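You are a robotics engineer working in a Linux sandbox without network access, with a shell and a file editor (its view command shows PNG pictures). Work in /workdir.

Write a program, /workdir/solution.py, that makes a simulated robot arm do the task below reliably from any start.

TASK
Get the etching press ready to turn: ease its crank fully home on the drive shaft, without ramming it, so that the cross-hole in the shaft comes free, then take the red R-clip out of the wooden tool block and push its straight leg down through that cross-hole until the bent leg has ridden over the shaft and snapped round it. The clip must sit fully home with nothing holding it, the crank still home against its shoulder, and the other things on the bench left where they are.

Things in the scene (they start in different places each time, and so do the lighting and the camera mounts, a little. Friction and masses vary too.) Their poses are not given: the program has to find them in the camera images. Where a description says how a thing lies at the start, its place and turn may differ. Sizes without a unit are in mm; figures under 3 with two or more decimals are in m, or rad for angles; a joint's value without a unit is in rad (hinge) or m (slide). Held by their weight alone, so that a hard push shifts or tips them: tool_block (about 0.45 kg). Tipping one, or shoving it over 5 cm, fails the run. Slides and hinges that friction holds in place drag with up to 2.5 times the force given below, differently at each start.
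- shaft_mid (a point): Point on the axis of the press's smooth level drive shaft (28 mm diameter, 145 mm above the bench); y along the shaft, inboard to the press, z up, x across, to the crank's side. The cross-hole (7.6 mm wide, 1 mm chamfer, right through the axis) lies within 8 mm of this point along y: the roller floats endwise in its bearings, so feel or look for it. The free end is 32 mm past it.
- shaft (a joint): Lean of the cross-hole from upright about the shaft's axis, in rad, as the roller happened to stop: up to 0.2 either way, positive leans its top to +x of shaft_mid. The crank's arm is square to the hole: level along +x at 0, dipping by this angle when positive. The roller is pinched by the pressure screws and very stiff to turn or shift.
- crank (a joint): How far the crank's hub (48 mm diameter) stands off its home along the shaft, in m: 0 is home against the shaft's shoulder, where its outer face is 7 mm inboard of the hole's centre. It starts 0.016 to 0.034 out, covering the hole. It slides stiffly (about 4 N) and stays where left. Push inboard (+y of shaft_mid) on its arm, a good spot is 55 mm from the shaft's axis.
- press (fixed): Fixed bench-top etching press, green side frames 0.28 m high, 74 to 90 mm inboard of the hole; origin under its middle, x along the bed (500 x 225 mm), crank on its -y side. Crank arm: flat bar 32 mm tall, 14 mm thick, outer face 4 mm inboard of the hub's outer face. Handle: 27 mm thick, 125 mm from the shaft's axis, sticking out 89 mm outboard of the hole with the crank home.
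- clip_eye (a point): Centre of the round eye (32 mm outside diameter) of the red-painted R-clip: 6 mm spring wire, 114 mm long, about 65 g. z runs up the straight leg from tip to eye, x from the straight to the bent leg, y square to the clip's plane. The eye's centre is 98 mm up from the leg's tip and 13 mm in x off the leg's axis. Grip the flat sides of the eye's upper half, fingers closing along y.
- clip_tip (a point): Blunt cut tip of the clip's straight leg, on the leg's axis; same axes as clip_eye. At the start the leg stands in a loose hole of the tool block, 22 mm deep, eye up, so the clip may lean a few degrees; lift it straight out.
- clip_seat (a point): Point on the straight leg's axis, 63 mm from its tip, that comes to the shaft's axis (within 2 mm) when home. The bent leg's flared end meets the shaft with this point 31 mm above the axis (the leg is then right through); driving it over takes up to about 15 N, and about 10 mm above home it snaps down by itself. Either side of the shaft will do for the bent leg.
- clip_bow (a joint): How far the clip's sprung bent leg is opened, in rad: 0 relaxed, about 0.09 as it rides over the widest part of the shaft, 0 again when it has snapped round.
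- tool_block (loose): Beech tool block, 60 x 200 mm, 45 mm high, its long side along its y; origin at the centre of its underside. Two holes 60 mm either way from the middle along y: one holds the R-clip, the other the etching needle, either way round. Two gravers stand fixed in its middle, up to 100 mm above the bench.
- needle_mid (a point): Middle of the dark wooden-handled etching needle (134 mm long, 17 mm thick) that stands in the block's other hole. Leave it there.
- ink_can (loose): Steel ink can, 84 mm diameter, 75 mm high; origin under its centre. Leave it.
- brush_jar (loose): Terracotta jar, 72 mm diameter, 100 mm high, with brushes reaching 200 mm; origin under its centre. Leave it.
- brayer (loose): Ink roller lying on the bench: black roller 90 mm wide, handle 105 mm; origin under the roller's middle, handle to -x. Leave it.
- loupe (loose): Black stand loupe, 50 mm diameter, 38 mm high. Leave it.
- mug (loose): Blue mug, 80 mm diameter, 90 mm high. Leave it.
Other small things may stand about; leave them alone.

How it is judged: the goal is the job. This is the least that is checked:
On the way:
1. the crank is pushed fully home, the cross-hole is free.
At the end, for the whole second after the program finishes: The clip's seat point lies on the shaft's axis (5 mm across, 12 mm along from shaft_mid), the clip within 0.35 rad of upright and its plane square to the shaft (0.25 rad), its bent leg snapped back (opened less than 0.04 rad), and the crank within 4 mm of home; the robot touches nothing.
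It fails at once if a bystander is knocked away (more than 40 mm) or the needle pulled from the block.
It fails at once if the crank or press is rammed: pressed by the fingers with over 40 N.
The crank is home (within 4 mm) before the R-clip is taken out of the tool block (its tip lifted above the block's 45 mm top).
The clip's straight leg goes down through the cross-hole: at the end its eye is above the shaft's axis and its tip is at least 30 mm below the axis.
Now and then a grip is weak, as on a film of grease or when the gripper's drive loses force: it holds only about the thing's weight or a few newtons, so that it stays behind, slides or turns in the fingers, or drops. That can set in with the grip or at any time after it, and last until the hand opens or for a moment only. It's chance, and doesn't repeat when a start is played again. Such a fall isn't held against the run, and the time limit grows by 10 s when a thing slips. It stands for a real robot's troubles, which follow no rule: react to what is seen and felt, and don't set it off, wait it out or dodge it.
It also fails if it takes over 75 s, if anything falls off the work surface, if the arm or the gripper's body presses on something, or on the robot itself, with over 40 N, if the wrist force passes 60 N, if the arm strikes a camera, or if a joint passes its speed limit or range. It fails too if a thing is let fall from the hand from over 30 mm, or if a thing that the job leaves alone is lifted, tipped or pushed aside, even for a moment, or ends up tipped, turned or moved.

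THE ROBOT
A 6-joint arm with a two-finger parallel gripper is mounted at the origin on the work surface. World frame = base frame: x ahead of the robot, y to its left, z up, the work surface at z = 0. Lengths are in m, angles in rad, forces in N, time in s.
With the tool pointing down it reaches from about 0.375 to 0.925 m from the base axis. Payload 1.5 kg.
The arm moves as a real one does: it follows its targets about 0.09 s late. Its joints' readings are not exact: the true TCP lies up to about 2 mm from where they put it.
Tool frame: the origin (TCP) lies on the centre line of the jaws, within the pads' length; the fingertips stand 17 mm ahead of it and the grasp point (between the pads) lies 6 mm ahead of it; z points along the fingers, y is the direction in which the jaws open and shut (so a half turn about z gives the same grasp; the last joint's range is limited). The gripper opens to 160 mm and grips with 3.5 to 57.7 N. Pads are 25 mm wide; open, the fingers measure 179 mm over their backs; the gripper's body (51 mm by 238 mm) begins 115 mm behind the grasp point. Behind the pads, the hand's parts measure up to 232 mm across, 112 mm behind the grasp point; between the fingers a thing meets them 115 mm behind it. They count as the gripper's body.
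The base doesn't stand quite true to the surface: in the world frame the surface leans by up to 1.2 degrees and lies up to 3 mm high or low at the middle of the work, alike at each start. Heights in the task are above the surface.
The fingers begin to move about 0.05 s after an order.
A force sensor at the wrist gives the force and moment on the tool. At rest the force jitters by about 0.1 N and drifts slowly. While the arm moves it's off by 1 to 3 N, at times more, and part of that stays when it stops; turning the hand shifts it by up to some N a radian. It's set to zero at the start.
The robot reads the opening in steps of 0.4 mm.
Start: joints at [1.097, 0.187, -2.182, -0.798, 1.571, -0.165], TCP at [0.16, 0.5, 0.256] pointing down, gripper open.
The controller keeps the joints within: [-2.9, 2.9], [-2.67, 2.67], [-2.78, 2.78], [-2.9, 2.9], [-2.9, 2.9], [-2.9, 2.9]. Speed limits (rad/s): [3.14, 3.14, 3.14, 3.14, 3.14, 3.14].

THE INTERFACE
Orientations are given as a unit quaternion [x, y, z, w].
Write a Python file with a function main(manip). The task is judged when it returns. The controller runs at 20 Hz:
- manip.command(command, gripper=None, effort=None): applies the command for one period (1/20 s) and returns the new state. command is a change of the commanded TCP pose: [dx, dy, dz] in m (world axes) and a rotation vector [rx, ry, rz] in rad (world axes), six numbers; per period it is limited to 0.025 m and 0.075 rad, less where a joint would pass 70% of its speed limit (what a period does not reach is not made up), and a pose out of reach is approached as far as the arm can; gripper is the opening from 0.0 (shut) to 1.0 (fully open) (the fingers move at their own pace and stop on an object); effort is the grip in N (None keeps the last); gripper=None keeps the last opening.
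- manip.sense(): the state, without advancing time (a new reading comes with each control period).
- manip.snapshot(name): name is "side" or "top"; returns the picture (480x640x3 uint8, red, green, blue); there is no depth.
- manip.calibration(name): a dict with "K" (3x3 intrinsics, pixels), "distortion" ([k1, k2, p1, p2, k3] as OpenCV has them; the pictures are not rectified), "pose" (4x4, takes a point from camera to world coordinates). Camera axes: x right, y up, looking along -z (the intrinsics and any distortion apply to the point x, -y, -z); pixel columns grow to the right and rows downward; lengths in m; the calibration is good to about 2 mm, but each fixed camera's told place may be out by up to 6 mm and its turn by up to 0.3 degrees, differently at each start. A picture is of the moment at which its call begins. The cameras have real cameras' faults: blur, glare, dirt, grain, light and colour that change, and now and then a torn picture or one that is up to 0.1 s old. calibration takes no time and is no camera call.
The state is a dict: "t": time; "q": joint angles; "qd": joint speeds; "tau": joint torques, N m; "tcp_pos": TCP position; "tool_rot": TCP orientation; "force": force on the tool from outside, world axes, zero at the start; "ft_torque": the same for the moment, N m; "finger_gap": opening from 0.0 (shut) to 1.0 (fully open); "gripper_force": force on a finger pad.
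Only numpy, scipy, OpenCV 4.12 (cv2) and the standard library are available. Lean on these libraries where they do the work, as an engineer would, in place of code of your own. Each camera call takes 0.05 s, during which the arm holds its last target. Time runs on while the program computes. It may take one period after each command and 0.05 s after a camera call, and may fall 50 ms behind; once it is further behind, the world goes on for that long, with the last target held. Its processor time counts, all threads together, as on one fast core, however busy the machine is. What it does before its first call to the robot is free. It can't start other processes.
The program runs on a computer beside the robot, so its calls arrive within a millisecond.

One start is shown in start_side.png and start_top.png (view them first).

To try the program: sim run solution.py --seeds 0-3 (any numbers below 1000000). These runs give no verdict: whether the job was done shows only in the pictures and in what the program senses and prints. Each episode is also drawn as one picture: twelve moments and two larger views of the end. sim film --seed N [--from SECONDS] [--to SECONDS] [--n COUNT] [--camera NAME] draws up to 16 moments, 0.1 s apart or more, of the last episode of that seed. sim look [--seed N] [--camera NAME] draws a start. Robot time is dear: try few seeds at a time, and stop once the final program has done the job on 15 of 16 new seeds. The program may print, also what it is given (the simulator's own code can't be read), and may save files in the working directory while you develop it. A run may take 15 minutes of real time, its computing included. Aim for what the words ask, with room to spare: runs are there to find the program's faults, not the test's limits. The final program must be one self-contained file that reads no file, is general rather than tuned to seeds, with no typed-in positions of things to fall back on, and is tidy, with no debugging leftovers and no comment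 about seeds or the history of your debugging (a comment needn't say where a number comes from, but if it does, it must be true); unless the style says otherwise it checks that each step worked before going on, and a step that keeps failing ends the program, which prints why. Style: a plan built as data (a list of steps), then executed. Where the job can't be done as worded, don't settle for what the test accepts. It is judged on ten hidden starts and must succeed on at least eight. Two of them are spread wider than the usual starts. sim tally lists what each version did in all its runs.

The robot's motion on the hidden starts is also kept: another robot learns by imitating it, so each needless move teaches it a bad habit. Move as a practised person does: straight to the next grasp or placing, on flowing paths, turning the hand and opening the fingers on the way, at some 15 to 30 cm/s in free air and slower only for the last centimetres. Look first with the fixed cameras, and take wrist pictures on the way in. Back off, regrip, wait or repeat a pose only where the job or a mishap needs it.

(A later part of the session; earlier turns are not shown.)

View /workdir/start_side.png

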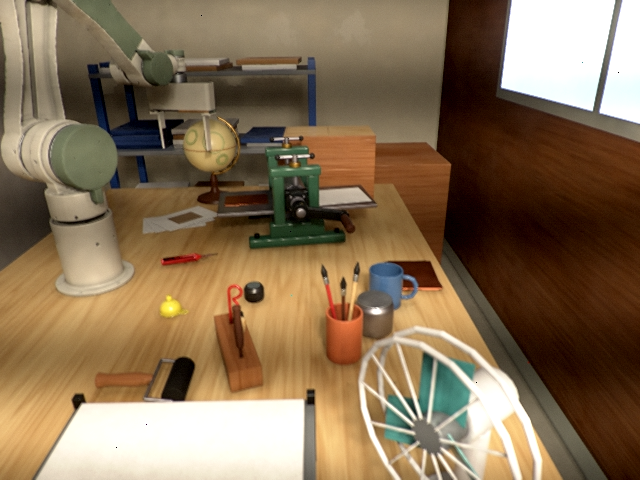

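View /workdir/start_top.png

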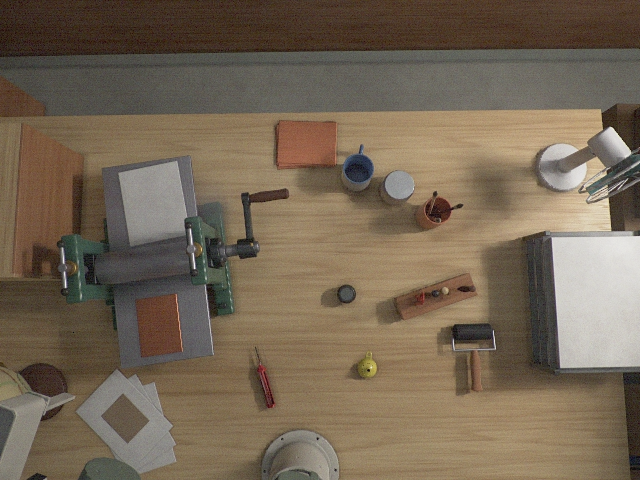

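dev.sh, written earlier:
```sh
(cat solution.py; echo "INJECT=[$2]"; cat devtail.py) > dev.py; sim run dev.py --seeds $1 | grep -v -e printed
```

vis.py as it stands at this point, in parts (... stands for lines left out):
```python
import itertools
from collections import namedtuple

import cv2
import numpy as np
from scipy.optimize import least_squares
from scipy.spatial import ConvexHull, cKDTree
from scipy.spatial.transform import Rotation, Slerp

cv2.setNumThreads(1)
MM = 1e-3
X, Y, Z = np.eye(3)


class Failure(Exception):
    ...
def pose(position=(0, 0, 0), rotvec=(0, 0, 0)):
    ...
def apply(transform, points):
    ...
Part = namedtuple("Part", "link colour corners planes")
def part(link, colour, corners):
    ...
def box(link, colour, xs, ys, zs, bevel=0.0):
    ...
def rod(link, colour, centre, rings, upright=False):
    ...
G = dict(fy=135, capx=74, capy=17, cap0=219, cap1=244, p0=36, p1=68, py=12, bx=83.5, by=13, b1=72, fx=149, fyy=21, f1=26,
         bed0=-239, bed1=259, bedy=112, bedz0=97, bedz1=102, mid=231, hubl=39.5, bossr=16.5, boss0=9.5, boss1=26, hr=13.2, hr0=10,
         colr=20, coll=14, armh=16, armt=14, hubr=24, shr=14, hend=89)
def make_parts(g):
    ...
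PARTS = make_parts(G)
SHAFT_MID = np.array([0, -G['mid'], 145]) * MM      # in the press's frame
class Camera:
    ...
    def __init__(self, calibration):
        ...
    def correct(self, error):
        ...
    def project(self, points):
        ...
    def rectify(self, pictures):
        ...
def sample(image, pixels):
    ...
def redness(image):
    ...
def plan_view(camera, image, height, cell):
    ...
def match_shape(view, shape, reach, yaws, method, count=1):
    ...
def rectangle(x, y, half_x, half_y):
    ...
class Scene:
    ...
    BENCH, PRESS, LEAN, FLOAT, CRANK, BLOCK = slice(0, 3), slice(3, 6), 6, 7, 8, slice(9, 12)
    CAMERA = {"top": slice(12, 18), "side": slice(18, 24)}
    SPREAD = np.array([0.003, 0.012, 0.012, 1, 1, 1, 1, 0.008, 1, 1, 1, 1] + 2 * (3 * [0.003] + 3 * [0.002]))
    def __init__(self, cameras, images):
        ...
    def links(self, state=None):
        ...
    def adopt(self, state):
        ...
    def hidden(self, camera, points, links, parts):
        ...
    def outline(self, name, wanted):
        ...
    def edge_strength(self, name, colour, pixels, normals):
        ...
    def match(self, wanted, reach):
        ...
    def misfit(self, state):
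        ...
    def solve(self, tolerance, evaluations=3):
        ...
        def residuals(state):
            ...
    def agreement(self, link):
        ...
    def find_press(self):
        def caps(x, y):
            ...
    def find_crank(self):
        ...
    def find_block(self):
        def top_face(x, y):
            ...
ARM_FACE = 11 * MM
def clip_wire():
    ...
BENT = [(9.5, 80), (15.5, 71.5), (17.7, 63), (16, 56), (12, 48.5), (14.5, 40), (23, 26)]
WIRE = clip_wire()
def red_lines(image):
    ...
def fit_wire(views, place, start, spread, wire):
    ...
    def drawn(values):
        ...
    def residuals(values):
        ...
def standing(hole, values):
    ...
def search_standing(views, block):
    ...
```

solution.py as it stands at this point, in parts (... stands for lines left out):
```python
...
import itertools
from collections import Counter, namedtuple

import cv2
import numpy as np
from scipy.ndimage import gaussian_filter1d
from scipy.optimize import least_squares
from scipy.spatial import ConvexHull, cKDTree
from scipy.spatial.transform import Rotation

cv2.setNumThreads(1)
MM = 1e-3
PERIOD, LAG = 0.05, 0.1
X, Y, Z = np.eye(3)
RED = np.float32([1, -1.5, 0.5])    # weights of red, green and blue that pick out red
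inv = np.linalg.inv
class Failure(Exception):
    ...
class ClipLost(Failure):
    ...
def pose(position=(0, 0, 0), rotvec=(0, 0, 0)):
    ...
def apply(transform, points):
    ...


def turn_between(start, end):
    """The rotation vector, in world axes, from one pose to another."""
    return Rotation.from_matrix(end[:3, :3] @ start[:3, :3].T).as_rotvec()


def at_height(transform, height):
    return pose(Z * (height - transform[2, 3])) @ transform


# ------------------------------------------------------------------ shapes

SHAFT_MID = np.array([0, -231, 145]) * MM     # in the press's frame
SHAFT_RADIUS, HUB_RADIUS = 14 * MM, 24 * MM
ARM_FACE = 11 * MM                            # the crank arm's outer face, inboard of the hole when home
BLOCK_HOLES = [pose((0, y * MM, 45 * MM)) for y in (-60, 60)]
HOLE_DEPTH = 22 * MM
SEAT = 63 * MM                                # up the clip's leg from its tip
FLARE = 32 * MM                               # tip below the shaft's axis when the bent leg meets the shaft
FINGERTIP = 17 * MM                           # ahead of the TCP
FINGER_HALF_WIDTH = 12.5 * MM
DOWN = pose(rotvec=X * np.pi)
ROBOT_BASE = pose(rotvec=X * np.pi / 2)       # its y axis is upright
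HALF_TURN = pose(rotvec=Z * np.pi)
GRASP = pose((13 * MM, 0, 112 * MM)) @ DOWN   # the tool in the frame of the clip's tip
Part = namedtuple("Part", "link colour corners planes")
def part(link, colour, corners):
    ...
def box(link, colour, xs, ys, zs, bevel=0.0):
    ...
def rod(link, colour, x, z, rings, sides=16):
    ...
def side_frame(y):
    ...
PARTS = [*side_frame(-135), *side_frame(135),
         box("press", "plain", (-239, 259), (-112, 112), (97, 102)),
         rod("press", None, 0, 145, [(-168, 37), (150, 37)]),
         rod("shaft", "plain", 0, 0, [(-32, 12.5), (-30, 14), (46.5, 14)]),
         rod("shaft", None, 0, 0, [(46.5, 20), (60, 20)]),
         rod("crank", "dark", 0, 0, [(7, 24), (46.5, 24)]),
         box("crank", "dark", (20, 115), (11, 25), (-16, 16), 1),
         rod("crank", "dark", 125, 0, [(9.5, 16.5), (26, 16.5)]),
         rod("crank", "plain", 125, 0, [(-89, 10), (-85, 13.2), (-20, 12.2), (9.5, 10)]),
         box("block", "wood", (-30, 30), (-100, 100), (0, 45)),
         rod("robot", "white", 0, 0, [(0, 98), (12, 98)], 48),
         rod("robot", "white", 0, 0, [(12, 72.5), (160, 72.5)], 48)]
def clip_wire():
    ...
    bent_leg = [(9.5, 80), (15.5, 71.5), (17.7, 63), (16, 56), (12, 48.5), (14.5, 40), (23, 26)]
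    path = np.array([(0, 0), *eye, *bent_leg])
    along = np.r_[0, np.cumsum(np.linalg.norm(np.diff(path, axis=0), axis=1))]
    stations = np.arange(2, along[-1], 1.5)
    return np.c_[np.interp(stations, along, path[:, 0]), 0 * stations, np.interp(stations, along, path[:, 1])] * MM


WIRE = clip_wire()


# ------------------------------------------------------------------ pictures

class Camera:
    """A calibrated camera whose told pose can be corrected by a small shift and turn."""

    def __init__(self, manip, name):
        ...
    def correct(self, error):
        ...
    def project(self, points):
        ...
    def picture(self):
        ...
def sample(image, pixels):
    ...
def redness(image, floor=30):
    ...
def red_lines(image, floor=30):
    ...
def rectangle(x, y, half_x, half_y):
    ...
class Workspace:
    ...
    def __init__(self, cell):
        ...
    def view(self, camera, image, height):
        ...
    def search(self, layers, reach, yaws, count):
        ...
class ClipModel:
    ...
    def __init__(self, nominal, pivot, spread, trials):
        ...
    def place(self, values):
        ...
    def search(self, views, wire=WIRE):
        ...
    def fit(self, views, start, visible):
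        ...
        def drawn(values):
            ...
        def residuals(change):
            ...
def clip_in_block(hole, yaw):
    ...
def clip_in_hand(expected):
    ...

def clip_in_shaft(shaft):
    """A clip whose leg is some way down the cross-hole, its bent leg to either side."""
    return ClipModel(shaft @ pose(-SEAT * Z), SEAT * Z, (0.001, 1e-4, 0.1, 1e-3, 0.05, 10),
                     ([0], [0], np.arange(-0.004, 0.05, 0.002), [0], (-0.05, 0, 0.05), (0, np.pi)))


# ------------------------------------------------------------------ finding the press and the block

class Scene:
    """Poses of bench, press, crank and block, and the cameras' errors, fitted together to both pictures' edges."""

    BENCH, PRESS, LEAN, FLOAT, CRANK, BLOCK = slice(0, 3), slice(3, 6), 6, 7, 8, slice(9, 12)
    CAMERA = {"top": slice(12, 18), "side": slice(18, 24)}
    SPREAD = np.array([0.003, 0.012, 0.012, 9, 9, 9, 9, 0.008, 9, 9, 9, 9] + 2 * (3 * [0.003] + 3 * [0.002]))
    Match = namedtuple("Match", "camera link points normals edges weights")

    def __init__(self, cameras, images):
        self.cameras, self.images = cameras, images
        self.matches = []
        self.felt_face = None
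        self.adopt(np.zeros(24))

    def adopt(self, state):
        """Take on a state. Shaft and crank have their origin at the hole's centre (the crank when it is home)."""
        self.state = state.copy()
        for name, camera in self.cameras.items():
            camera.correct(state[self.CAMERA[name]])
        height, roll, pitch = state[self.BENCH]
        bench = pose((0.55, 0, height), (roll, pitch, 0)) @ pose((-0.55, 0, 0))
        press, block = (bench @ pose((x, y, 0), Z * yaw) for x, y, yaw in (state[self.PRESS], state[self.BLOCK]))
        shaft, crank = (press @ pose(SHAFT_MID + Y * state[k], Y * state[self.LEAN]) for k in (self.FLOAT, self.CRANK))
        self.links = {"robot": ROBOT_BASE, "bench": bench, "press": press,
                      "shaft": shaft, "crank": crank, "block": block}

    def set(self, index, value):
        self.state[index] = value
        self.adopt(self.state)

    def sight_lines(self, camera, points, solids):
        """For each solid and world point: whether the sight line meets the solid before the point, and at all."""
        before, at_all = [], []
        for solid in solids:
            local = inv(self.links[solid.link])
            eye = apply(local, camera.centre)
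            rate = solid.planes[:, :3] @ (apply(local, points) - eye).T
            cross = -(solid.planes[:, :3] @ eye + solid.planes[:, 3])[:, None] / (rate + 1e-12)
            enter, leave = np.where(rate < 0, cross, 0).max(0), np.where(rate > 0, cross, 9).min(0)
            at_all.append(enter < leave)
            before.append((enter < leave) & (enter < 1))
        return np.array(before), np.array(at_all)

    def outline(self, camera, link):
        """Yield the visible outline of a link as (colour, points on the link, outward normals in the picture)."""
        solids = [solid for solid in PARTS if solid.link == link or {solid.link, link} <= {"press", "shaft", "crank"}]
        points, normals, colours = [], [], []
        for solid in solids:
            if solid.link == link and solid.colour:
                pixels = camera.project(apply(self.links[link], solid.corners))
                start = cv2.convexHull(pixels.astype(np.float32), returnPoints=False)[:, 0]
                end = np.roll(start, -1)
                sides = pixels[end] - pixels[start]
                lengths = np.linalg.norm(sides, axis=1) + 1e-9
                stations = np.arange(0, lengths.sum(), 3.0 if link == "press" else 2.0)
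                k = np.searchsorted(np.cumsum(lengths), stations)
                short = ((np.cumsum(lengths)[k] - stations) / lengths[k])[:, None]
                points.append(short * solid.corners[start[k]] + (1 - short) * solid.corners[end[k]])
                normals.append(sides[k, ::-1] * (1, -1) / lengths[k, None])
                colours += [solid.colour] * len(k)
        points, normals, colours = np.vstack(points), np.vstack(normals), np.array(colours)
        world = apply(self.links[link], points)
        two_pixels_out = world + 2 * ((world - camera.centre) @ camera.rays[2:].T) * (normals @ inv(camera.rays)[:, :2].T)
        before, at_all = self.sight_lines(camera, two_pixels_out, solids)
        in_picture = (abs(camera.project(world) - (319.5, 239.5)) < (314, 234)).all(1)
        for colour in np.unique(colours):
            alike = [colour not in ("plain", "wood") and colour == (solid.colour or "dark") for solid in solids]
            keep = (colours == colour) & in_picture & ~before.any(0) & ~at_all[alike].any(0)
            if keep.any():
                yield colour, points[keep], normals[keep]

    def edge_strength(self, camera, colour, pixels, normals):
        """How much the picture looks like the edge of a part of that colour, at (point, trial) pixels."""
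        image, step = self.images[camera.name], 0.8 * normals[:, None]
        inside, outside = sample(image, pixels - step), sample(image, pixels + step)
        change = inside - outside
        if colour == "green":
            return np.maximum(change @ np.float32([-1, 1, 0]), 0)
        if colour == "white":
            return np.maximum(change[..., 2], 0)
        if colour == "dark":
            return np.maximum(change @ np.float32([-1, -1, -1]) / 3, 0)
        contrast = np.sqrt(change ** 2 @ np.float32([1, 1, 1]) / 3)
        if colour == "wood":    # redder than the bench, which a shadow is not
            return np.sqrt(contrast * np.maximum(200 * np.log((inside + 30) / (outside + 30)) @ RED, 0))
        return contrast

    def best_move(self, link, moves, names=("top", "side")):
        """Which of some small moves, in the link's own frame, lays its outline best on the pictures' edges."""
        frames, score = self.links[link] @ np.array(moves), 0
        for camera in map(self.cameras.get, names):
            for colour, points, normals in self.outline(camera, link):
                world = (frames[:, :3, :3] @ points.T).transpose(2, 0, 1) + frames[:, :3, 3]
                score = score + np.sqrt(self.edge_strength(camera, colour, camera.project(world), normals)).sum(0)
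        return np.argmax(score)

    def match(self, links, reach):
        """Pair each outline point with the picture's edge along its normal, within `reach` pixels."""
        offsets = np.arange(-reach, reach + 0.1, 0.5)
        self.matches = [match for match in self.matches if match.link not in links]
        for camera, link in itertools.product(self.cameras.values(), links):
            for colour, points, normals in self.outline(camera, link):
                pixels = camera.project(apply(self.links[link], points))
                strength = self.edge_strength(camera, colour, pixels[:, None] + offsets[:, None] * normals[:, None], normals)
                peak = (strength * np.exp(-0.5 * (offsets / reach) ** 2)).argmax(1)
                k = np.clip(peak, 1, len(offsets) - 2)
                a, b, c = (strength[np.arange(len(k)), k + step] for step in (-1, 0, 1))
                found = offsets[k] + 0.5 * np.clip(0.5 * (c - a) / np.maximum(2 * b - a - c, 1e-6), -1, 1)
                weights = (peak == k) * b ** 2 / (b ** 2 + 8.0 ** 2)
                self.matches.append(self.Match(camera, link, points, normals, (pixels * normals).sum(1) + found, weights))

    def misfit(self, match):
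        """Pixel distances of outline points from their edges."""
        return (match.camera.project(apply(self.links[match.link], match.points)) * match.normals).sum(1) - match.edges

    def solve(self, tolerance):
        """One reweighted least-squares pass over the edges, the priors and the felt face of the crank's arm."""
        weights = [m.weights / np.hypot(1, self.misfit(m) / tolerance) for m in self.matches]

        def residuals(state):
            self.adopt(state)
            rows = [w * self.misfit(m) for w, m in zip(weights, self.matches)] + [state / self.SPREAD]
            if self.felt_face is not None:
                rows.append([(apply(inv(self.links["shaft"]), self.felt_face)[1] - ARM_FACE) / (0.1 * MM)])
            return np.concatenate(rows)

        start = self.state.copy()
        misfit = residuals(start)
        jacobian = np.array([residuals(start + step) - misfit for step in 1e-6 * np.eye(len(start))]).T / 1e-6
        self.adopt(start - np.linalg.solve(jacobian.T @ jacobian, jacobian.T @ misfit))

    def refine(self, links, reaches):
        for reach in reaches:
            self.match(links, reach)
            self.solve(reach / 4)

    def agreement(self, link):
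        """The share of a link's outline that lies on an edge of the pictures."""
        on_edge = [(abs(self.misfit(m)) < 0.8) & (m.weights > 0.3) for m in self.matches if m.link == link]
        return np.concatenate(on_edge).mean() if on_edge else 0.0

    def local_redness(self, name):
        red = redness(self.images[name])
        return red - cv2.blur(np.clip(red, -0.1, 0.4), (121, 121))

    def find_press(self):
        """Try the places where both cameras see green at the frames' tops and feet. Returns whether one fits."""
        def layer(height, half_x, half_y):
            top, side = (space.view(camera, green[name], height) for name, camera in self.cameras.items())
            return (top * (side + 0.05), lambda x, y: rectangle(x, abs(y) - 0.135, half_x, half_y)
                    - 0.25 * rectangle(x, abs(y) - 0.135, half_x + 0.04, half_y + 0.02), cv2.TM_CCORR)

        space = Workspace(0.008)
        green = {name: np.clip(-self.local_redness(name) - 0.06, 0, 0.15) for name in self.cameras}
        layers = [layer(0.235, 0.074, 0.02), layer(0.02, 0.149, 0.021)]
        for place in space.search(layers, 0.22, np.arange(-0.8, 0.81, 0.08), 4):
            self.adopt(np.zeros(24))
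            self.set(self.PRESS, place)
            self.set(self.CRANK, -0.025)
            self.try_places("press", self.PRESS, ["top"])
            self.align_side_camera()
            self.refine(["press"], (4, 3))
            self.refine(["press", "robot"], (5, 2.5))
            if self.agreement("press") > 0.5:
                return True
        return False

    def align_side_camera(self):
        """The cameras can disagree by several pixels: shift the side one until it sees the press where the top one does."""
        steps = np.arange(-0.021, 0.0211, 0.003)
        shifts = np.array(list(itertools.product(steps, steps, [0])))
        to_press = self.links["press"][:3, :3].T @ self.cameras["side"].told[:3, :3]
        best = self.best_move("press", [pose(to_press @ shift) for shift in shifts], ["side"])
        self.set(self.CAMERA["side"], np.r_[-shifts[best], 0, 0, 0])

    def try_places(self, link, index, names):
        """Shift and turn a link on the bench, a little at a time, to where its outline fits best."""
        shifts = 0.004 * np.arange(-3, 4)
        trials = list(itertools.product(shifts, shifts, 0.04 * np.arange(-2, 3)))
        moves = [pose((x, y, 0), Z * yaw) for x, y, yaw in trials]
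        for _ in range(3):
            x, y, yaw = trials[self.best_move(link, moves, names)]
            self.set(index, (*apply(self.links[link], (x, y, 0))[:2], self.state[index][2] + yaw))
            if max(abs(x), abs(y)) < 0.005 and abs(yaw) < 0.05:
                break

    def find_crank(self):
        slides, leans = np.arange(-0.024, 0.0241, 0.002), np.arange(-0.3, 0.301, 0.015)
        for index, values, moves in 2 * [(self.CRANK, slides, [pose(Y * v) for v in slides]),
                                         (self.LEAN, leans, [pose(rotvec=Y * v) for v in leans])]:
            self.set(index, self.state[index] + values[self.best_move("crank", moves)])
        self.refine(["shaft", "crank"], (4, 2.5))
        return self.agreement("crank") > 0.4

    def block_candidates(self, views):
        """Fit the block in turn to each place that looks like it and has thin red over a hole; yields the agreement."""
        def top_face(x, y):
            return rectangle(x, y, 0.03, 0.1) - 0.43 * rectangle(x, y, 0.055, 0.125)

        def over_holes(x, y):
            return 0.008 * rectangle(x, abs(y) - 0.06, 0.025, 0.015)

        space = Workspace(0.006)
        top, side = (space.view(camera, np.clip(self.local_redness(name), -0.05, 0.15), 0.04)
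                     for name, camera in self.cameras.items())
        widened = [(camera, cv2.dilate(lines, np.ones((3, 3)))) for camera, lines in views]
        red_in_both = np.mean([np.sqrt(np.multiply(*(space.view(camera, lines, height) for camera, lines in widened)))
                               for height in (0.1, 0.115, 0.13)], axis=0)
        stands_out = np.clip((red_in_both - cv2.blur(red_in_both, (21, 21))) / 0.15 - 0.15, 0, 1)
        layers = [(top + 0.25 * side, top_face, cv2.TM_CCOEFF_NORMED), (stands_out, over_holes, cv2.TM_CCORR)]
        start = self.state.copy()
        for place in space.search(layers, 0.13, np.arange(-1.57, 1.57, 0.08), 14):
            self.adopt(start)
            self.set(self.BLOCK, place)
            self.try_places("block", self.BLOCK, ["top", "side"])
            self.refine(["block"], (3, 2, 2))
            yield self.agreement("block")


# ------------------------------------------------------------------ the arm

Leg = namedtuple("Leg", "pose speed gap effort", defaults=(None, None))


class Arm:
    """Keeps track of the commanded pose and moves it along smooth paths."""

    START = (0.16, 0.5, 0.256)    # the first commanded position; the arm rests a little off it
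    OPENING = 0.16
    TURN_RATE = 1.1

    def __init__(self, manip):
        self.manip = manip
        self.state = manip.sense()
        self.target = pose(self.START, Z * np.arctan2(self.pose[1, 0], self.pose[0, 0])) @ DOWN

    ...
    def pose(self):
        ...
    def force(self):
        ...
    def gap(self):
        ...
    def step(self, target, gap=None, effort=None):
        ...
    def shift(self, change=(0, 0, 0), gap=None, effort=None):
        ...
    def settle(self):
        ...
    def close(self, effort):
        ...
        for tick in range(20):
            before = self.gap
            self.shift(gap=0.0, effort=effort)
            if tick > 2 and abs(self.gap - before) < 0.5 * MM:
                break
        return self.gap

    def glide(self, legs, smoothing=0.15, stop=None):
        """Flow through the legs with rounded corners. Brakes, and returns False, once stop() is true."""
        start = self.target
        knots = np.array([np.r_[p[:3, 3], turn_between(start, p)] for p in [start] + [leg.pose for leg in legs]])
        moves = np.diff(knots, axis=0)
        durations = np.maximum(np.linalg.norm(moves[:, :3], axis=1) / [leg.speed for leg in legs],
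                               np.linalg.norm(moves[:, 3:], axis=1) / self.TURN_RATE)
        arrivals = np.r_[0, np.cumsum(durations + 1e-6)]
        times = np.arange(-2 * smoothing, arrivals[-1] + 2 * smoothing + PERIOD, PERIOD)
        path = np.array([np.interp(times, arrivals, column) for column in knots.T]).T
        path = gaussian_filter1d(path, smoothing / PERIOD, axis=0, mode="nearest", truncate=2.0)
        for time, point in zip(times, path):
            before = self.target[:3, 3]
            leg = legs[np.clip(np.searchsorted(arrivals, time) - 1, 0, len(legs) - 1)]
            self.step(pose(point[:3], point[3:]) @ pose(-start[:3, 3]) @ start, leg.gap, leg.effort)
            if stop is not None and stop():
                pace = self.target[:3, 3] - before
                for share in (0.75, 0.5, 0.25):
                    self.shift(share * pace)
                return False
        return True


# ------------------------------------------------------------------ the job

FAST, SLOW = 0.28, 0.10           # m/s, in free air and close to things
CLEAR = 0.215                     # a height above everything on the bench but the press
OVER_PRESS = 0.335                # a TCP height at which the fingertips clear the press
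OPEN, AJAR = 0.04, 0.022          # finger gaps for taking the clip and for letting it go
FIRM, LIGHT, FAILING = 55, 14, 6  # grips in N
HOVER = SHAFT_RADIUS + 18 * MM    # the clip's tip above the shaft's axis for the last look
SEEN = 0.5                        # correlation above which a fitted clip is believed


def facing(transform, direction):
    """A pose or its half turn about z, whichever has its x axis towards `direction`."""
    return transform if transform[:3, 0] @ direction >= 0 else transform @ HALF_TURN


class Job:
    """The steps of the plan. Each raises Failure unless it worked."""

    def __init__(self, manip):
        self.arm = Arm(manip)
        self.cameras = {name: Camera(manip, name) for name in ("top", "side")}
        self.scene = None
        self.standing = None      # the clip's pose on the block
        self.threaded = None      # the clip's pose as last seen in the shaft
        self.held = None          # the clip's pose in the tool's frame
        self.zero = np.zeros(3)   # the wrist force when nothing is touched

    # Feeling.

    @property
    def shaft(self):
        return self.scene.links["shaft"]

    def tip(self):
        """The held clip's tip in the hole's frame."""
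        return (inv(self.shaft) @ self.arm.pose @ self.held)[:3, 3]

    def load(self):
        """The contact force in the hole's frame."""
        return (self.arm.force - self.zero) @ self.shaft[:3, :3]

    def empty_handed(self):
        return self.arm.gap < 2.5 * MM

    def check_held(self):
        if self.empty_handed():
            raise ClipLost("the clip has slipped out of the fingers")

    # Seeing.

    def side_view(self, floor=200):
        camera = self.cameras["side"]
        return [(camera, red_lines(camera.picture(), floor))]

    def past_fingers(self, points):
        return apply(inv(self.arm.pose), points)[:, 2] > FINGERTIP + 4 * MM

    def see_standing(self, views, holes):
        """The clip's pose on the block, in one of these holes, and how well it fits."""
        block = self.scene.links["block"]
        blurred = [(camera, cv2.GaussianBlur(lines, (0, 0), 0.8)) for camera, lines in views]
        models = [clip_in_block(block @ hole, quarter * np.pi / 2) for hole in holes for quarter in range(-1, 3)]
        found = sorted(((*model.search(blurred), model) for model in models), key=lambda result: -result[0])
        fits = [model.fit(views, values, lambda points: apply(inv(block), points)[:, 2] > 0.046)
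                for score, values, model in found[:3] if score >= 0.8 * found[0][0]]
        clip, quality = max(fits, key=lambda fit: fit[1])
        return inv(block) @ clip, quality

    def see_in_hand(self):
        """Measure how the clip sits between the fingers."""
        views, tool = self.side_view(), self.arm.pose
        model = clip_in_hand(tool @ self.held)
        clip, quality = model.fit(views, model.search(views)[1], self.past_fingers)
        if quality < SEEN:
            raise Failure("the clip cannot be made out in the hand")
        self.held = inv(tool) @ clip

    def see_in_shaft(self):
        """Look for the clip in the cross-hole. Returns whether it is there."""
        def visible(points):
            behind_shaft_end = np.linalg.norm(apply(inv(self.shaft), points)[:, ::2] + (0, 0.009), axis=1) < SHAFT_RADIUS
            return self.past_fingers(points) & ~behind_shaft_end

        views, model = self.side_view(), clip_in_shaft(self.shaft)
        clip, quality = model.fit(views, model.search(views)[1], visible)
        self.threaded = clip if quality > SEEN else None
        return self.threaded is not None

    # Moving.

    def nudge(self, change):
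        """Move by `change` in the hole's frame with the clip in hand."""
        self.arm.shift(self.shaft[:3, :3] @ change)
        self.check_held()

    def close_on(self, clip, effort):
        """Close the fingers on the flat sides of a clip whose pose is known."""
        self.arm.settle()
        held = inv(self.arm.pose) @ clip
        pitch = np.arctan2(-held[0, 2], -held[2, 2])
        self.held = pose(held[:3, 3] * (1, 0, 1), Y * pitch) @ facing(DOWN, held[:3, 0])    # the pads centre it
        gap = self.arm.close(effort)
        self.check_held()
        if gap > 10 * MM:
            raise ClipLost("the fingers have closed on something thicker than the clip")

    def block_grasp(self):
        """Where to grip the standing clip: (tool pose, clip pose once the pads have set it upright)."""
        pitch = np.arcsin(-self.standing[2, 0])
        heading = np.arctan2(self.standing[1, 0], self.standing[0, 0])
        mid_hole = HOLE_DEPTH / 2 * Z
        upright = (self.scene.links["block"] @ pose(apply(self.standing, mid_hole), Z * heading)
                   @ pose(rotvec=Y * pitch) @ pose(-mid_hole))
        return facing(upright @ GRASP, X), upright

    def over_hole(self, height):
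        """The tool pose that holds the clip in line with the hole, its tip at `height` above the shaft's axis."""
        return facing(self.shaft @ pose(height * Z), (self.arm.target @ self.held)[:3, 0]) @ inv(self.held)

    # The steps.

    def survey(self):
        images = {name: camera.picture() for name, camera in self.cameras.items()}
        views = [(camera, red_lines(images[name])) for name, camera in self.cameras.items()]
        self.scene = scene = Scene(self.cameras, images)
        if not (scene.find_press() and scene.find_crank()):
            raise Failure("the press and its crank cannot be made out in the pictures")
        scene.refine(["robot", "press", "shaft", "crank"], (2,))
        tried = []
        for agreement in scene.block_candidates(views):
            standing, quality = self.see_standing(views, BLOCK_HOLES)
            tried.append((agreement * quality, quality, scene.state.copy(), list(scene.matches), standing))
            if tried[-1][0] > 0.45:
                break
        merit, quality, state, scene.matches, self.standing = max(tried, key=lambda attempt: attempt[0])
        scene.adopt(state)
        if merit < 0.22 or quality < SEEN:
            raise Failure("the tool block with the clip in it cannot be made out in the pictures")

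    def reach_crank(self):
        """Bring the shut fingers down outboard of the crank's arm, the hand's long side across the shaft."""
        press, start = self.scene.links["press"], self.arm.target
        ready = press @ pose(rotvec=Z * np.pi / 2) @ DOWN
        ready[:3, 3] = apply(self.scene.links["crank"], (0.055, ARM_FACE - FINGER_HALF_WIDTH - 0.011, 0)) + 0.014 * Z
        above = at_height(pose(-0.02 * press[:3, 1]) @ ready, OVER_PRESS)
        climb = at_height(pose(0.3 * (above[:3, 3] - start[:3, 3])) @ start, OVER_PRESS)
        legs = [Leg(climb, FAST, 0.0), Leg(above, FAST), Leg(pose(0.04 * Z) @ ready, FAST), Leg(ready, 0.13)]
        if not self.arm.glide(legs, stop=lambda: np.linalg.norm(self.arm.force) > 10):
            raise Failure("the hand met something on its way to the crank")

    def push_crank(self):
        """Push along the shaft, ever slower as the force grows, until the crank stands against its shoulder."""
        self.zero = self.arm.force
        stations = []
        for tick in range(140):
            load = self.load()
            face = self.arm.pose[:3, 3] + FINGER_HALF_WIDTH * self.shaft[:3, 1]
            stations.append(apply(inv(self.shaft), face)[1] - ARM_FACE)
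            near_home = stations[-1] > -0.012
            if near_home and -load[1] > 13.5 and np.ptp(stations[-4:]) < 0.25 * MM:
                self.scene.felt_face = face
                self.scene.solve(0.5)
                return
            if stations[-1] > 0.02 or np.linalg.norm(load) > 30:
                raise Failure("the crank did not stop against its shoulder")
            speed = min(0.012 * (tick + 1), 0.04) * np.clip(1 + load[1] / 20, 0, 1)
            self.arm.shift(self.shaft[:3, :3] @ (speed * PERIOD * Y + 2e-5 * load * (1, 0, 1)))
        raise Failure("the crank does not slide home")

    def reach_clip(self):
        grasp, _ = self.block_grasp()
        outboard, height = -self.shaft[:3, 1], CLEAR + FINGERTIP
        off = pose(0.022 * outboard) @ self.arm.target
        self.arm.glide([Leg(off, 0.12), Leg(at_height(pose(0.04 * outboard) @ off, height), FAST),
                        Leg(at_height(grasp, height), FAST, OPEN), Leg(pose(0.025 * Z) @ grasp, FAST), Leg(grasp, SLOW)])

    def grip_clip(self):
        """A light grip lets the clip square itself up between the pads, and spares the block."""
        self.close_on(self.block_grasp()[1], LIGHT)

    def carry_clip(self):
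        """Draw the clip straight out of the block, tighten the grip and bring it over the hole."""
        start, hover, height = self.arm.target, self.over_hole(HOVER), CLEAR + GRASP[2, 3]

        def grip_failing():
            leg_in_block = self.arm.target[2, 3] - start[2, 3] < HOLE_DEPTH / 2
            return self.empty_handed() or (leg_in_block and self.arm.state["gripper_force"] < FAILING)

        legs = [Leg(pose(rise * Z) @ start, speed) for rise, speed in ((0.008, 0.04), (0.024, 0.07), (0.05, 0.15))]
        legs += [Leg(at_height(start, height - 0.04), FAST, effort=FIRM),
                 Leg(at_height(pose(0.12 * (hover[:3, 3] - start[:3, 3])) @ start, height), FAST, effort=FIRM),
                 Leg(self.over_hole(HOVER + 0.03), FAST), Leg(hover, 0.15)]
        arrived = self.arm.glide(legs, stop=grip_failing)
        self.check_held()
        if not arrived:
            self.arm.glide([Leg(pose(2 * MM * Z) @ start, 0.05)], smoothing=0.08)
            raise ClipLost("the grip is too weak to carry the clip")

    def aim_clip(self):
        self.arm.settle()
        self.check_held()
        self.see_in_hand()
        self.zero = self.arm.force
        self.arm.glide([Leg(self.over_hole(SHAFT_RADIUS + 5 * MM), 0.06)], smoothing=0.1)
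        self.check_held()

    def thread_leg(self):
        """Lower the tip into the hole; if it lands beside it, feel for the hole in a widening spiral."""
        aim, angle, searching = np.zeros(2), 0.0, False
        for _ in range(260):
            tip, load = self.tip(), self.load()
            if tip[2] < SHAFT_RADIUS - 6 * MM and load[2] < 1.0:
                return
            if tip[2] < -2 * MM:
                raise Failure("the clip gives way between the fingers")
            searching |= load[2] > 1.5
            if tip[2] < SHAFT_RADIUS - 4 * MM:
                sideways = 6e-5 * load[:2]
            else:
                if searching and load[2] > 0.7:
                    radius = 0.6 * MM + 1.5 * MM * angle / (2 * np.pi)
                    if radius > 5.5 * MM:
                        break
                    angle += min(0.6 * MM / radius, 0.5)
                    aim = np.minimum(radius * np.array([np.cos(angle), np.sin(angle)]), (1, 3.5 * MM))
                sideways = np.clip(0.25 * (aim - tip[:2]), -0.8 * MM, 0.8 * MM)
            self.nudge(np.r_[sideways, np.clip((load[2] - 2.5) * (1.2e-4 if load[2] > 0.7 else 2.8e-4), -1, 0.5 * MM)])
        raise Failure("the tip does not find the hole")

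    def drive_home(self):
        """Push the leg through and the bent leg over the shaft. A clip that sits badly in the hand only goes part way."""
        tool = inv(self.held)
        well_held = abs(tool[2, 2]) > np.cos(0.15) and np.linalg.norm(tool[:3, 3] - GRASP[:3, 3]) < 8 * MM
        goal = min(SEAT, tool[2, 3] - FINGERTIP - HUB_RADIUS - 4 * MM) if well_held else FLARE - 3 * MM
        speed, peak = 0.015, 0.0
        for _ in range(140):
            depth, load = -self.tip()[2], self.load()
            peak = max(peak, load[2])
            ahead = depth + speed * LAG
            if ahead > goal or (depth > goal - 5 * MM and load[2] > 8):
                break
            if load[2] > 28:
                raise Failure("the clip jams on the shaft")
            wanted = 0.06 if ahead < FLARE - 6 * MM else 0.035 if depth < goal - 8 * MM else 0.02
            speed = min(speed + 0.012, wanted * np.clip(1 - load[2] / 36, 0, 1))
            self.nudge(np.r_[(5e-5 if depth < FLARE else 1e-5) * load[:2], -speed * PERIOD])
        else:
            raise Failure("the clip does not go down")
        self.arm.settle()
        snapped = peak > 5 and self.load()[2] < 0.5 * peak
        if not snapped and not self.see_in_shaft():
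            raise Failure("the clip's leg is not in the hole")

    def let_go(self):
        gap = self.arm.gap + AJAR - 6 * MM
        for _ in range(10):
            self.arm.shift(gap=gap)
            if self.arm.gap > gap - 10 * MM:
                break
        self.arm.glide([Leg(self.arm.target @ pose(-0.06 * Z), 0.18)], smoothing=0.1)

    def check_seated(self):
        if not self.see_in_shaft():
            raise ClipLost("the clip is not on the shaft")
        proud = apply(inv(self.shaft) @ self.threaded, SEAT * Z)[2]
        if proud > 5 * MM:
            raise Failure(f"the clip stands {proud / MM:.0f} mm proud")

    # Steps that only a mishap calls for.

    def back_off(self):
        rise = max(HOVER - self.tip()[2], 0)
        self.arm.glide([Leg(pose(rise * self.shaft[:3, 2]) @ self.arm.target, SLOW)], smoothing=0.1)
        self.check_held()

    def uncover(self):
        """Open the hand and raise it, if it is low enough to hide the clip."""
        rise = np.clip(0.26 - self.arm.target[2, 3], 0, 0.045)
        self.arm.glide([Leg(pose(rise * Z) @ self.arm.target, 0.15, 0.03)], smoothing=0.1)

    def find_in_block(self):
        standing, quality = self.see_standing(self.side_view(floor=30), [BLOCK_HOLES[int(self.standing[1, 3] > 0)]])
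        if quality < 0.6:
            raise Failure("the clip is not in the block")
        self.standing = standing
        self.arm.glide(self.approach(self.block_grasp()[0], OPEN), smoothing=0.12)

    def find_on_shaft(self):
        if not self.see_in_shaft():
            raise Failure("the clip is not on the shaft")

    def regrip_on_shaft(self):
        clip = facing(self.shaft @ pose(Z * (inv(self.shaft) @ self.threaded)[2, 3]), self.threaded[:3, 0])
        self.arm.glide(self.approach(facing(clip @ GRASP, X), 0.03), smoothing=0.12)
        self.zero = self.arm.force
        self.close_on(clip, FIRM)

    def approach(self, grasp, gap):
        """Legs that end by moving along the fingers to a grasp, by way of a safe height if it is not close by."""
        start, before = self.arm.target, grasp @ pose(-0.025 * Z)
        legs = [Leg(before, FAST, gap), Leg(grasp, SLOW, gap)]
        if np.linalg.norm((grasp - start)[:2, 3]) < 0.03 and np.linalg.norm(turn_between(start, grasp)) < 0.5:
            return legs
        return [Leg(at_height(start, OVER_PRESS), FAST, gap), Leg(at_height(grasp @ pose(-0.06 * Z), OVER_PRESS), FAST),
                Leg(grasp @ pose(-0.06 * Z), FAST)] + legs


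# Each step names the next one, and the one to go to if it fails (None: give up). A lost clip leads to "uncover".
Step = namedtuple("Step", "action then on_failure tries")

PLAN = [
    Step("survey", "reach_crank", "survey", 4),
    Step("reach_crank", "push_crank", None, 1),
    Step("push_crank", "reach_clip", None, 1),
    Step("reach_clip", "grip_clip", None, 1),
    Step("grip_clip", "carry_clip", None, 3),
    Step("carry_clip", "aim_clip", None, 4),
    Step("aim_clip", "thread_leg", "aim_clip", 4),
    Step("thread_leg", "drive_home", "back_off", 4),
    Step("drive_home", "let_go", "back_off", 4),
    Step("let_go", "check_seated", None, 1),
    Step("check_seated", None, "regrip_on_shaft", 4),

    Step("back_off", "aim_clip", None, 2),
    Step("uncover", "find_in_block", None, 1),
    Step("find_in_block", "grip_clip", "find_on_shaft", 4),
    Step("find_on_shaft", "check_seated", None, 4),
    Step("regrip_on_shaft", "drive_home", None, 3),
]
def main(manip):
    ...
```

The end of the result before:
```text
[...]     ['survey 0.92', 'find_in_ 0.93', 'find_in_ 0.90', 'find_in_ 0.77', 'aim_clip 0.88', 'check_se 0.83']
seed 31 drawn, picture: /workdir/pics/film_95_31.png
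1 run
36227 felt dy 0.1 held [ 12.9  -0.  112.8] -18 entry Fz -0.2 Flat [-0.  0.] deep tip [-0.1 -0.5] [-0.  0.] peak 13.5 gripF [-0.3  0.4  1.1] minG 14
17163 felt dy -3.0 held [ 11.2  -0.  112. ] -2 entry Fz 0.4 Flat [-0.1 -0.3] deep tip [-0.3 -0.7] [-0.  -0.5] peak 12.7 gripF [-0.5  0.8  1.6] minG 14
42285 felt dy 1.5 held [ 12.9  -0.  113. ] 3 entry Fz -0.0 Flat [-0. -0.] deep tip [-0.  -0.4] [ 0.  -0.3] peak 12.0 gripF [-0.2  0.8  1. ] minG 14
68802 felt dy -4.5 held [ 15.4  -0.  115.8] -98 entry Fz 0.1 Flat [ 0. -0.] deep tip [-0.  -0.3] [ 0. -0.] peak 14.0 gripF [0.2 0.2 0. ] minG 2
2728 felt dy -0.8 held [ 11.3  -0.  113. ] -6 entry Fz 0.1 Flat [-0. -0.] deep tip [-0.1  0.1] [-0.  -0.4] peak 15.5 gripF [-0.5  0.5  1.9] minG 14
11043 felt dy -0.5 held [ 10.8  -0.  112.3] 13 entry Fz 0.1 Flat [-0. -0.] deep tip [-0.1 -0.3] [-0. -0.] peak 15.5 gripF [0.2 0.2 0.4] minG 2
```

```bash
cd /workdir; python3 - <<'E'
s=open('solution.py').read()
# glide on quaternions, keep out of the dead zone round the base
a=s.index("    def glide(self");b=s.index("            if stop is not None")
s=s[:a]+'''    def glide(self, legs, smoothing=0.15, stop=None):
        """Flow through the legs with rounded corners. Brakes, and returns False, once stop() is true."""
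        poses = np.array([self.target] + [leg.pose for leg in legs])
        positions, turns = poses[:, :3, 3], Rotation.from_matrix(poses[:, :3, :3])
        durations = np.maximum(np.linalg.norm(np.diff(positions, axis=0), axis=1) / [leg.speed for leg in legs],
                               (turns[1:] * turns[:-1].inv()).magnitude() / self.TURN_RATE)
        arrivals = np.r_[0, np.cumsum(durations + 1e-6)]
        times = np.arange(-2 * smoothing, arrivals[-1] + 2 * smoothing + PERIOD, PERIOD)
        quaternions = Slerp(arrivals, turns)(np.clip(times, 0, arrivals[-1])).as_quat()
        quaternions[1:] *= np.cumprod(np.sign((quaternions[1:] * quaternions[:-1]).sum(1)))[:, None]
        path = np.c_[np.transpose([np.interp(times, arrivals, column) for column in positions.T]), quaternions]
        nearest = min(self.INNER_REACH, np.linalg.norm(positions[:, :2], axis=1).min())
        path[:, :2] *= np.maximum(nearest / np.linalg.norm(path[:, :2], axis=1), 1)[:, None]
        path = gaussian_filter1d(path, smoothing / PERIOD, axis=0, mode="nearest", truncate=2.0)
        for time, position, rotvec in zip(times, path[:, :3], Rotation.from_quat(path[:, 3:]).as_rotvec()):
            before = self.target[:3, 3]
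            leg = legs[np.clip(np.searchsorted(arrivals, time) - 1, 0, len(legs) - 1)]
            self.step(pose(position, rotvec), leg.gap, leg.effort)
'''+s[b:]
s=s.replace("    OPENING = 0.16\n","    OPENING = 0.16\n    INNER_REACH = 0.385\n").replace("import Rotation\n","import Rotation, Slerp\n")
s=s.replace('''        self.target = pose(self.START, Z * np.arctan2(self.pose[1, 0], self.pose[0, 0])) @ DOWN
''','''        self.home = self.target = pose(self.START, Z * heading(self.pose)) @ DOWN
''')
s=s.replace('''def at_height(''','''def heading(transform):
    return np.arctan2(transform[1, 0], transform[0, 0])


def at_height(''')
s=s.replace('''        heading = np.arctan2(self.standing[1, 0], self.standing[0, 0])
''','').replace("mid_hole), Z * heading)","mid_hole), Z * heading(self.standing))")
s=s.replace('''        for agreement in scene.block_candidates(views):
            standing, quality = self.see_standing(views, BLOCK_HOLES)
''','''        for agreement in scene.block_candidates(views):
            standing, quality = self.see_standing(views, BLOCK_HOLES) if agreement > 0.33 else (None, 0.0)
''').replace("if tried[-1][0] > 0.45:","if tried[-1][0] > 0.43:")
s=s.replace('''            self.arm.glide([Leg(pose(2 * MM * Z) @ start, 0.05)], smoothing=0.08)
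            raise ClipLost("the grip is too weak to carry the clip")''','''            raise Failure("the grip is too weak to carry the clip")''')
s=s.replace('''    def back_off(self):''','''    def reopen(self):
        """Let the clip back down into the block and open the fingers for a fresh grip."""
        self.arm.glide([Leg(self.block_grasp()[0], 0.03, OPEN)], smoothing=0.1)

    def back_off(self):''')
s=s.replace('Step("carry_clip", "aim_clip", None, 4)','Step("carry_clip", "aim_clip", "reopen", 5)')
s=s.replace('''    Step("back_off", "aim_clip", None, 2),''','''    Step("reopen", "grip_clip", None, 1),
    Step("back_off", "aim_clip", None, 2),''')
s=s.replace('''    Step("find_on_shaft", "check_seated", None, 4),
    Step("regrip_on_shaft", "drive_home", None, 3),
''','''    Step("find_on_shaft", "check_seated", "find_on_bench", 4),
    Step("regrip_on_shaft", "drive_home", None, 3),
    Step("find_on_bench", "pinch_lying_clip", "find_on_bench", 2),
    Step("pinch_lying_clip", "stand_clip_up", None, 3),
    Step("stand_clip_up", "aim_clip", None, 3),
''')
s=s.replace('''# ------------------------------------------------------------------ finding the press''','''def clip_on_bench(spot, side):
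    """A clip lying on one side or the other (+1 or -1), turned any way, its middle near a spot on the bench."""
    middle, shifts = WIRE.mean(0), np.arange(-0.015, 0.0151, 0.003)
    return ClipModel(spot @ pose(3 * MM * Z, side * X * np.pi / 2) @ pose(-middle), middle,
                     (0.05, 1e-5, 0.05, 1e-4, 10, 1e-4), (shifts, [0], shifts, [0], np.arange(-np.pi, np.pi, 0.12), [0]))


# ------------------------------------------------------------------ finding the press''')
s=s.replace('''            yield self.agreement("block")
''','''            yield self.agreement("block")

    def is_clear(self, points):
        """Whether points lie clear of the block and its tools, and in front of bare bench for at least one camera."""
        on_block = (abs(apply(inv(self.links["block"]), points)) < (0.04, 0.11, 0.165)).all(1)
        free = np.zeros(len(points), bool)
        for name, camera in self.cameras.items():
            logs = cv2.log(cv2.GaussianBlur(self.images[name], (0, 0), 1.2) + 10)
            colour = logs[..., ::2] - logs[..., 1:2]
            bench = np.median(sample(colour, camera.project(points * (1, 1, 0))[None])[0], axis=0)
            cluttered = cv2.dilate(np.float32(np.linalg.norm(colour - bench, axis=2) > 0.14), np.ones((5, 5)))
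            free |= sample(cluttered, camera.project(points)[None])[0] < 0.5
        return (free | (points[:, 2] > 0.3)).all() and not on_block.any()
''')
s=s.replace('''WIRE = clip_wire()
''','''def filled_box(*spans):
    """Points about 10 mm apart through a box given in mm."""
    return np.array(list(itertools.product(*(np.linspace(a, b, 2 + int((b - a) / 10)) for a, b in spans)))) * MM


WIRE = clip_wire()
EYE = np.array([13, 0, 98]) * MM
HAND = np.vstack([filled_box((-13, 13), (-36, 36), (-106, 17)), filled_box((-26, 26), (-119, 119), (-170, -106)),
                  filled_box((-50, 50), (-50, 50), (-300, -170))])    # fingers, body and wrist in the tool's frame
''')
s=s.replace('''    def approach(self, grasp, gap):''','''    def find_on_bench(self):
        """Take the arm out of the way and look for a new red thing lying on the bench."""
        start = self.arm.target
        self.arm.glide([Leg(at_height(start, OVER_PRESS), FAST), Leg(at_height(self.arm.home, OVER_PRESS), FAST)])
        top, bench, space = self.cameras["top"], self.scene.links["bench"], Workspace(0.003)
        new = np.maximum(red_lines(top.picture()) - cv2.dilate(red_lines(self.scene.images["top"]), np.ones((3, 3))), 0)
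        (x, y, _), = space.search([(space.view(top, new, 0), lambda x, y: np.exp(-(x * x + y * y) / 0.04 ** 2),
                                    cv2.TM_CCOEFF)], 0.075, np.zeros(1), 1)
        views, models = [(top, new)], [clip_on_bench(bench @ pose((x, y, 0)), side) for side in (1, -1)]
        fits = [model.fit(views, model.search(views)[1], lambda points: points[:, 2] < 1) for model in models]
        self.lying, quality = max(fits, key=lambda fit: fit[1])
        if quality < 0.65:
            raise Failure("the clip is not seen lying flat on the bench")

    def pinch_lying_clip(self):
        """Pinch the eye's rim with the fingers' corners, the hand leaning back so that it can stand the clip up."""
        clip = self.lying
        up, along = clip[:3, 1] * np.sign(clip[2, 1]), clip[:3, 2]
        for lean in (0.7, 0.45):
            ahead, lower = -up * np.cos(lean) - along * np.sin(lean), along * np.cos(lean) - up * np.sin(lean)
            grasp = pose(apply(clip, EYE) - 3 * MM * up - FINGER_HALF_WIDTH * lower - FINGERTIP * ahead)
            grasp[:3, :3] = np.c_[lower, np.cross(ahead, lower), ahead]
            grasp = facing(grasp, X)
            if self.scene.is_clear(np.vstack([apply(pose(rise * Z) @ grasp, HAND) for rise in (0, 0.04)])):
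                break
        else:
            raise Failure("there is no room for the hand where the clip lies")
        above = at_height(grasp, OVER_PRESS)
        self.arm.glide([Leg(above, FAST, 0.052), Leg(pose(0.05 * Z) @ grasp, FAST), Leg(pose(0.009 * Z) @ grasp, SLOW)],
                       stop=lambda: np.linalg.norm(self.arm.force) > 8)
        self.arm.settle()
        if np.linalg.norm((self.arm.pose - grasp)[:3, 3] - 0.009 * Z) > 0.006:
            raise Failure("the hand cannot get to where the clip lies")
        self.touch(-0.4 * MM * Z, 2.0, 45, "the bench")
        self.arm.shift(0.5 * MM * Z)
        self.arm.settle()
        gap = self.arm.close(PINCH)
        if not 24 * MM < gap < 36 * MM:
            raise ClipLost("the fingers have missed the clip's eye")
        held = inv(grasp) @ clip
        self.held = pose(-apply(held, EYE)[1] * Y) @ held    # the pads centre the eye

    def stand_clip_up(self):
        """Turn the pinched clip upright, the hand outboard of it, and feel for the hub's face with its tip."""
        start = self.arm.target
        hand_side = self.held[:3, 1] * np.sign(-self.held[2, 1])
        clip = self.shaft @ pose((0, -0.012, SHAFT_RADIUS + 5 * MM))
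        beside = (clip if hand_side @ self.held[:3, 1] < 0 else clip @ HALF_TURN) @ inv(self.held)
        above = pose(0.09 * Z - 0.04 * self.shaft[:3, 1]) @ beside
        upright = pose((start[:3, 3] + above[:3, 3]) / 2, Z * (heading(start) + heading(above)) / 2) @ DOWN
        self.arm.glide([Leg(pose(0.02 * Z) @ start, 0.05), Leg(at_height(start, 0.25), 0.2), Leg(at_height(upright, OVER_PRESS), 0.1),
                        Leg(above, 0.1), Leg(pose(0.012 * Z) @ beside, SLOW)], stop=self.empty_handed)
        self.check_held()
        self.arm.settle()
        self.see_in_hand()
        beside = facing(clip, (self.arm.target @ self.held)[:3, 0]) @ inv(self.held)
        self.arm.glide([Leg(beside, 0.06)], smoothing=0.1)
        self.arm.settle()
        self.touch(0.6 * MM * self.shaft[:3, 1], 0.7, 60, "the hub")
        swing = (HUB_FACE - 3 * MM - self.tip()[1]) / EYE[2] * np.sign((inv(self.shaft) @ self.arm.pose @ self.held)[1, 1])
        self.held = self.held @ pose(EYE, X * swing) @ pose(-EYE)
        self.arm.glide([Leg(self.over_hole(SHAFT_RADIUS + 8 * MM), 0.05)], smoothing=0.1)

    def touch(self, step, force, ticks, what):
        """Creep by `step` each period until that much force resists."""
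        zero = self.arm.force
        for _ in range(ticks):
            self.arm.shift(step)
            if (zero - self.arm.force) @ step / np.linalg.norm(step) > force:
                return
        raise Failure(f"{what} is not where it should be")

    def approach(self, grasp, gap):''')
s=s.replace("FIRM, LIGHT, FAILING = 55, 14, 6  # grips in N","FIRM, PINCH, LIGHT, FAILING = 55, 35, 14, 6    # grips in N")
s=s.replace("ARM_FACE = 11 * MM                            # the crank arm's outer face, inboard","HUB_FACE, ARM_FACE = 7 * MM, 11 * MM          # the crank's outer faces, inboard")
s=s.replace('''        self.held = None  ''','''        self.lying = None         # the clip's pose after a fall
        self.held = None  ''')
s=s.replace("well_held = abs(tool[2, 2]) > np.cos(0.15)","well_held = -tool[2, 2] > np.cos(0.15)")
open('solution.py','w').write(s)
E
sh dev.sh 5-5 "(0.1,'carry_clip',42,8)"; sh dev.sh 8-8 "(0.1,'carry_clip',48,8)"
```

```text
seed 5: ran (16.68 s, 0.53 s of it while the program computed)
  peaks (forces smoothed over 0.04 s; joint_speed as a share of its limit): {'wrist_N': 18.42, 'joint_speed': 0.28}
    carry_clip: the clip has slipped out of the fingers
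    find_in_block: the clip is not in the block
    find_on_shaft: the clip is not on the shaft
    pinch_lying_clip: there is no room for the hand where the clip lies
    Giving up at step 'pinch_lying_clip': there is no room for the hand where the clip lies.
    key 94978 survey@0.6 reach_cr@4.1 push_cra@5.5 reach_cl@8.4 grip_cli@8.8 carry_cl@11.6 uncover@12.1 find_in_@12.3 find_on_@12.5 find_on_@15.3 pinch_ly@15.4
    ['survey 0.93', 'survey 0.88', 'survey 0.61', 'find_in_ 0.21', 'find_in_ 0.23', 'find_in_ 0.04', 'find_on_ 0.08', 'find_on_ 0.95', 'find_on_ 0.67']
seed 5 drawn, picture: /workdir/pics/film_96_5.png
1 run
seed 8: ran (18.34 s, 0.49 s of it while the program computed)
  peaks (forces smoothed over 0.04 s; joint_speed as a share of its limit): {'wrist_N': 15.32, 'joint_speed': 0.26}
    carry_clip: the clip has slipped out of the fingers
    find_in_block: the clip is not in the block
    find_on_shaft: the clip is not on the shaft
    pinch_lying_clip: there is no room for the hand where the clip lies
    Giving up at step 'pinch_lying_clip': there is no room for the hand where the clip lies.
    key 14316 survey@0.6 reach_cr@4.4 push_cra@5.9 reach_cl@9.4 grip_cli@9.8 carry_cl@12.9 uncover@13.4 find_in_@13.6 find_on_@13.8 find_on_@17.0 pinch_ly@17.0
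    ['survey 0.93', 'find_in_ 0.22', 'find_in_ 0.09', 'find_on_ 0.24', 'find_on_ 0.88', 'find_on_ 0.60']
seed 8 drawn, picture: /workdir/pics/film_97_8.png
1 run
```

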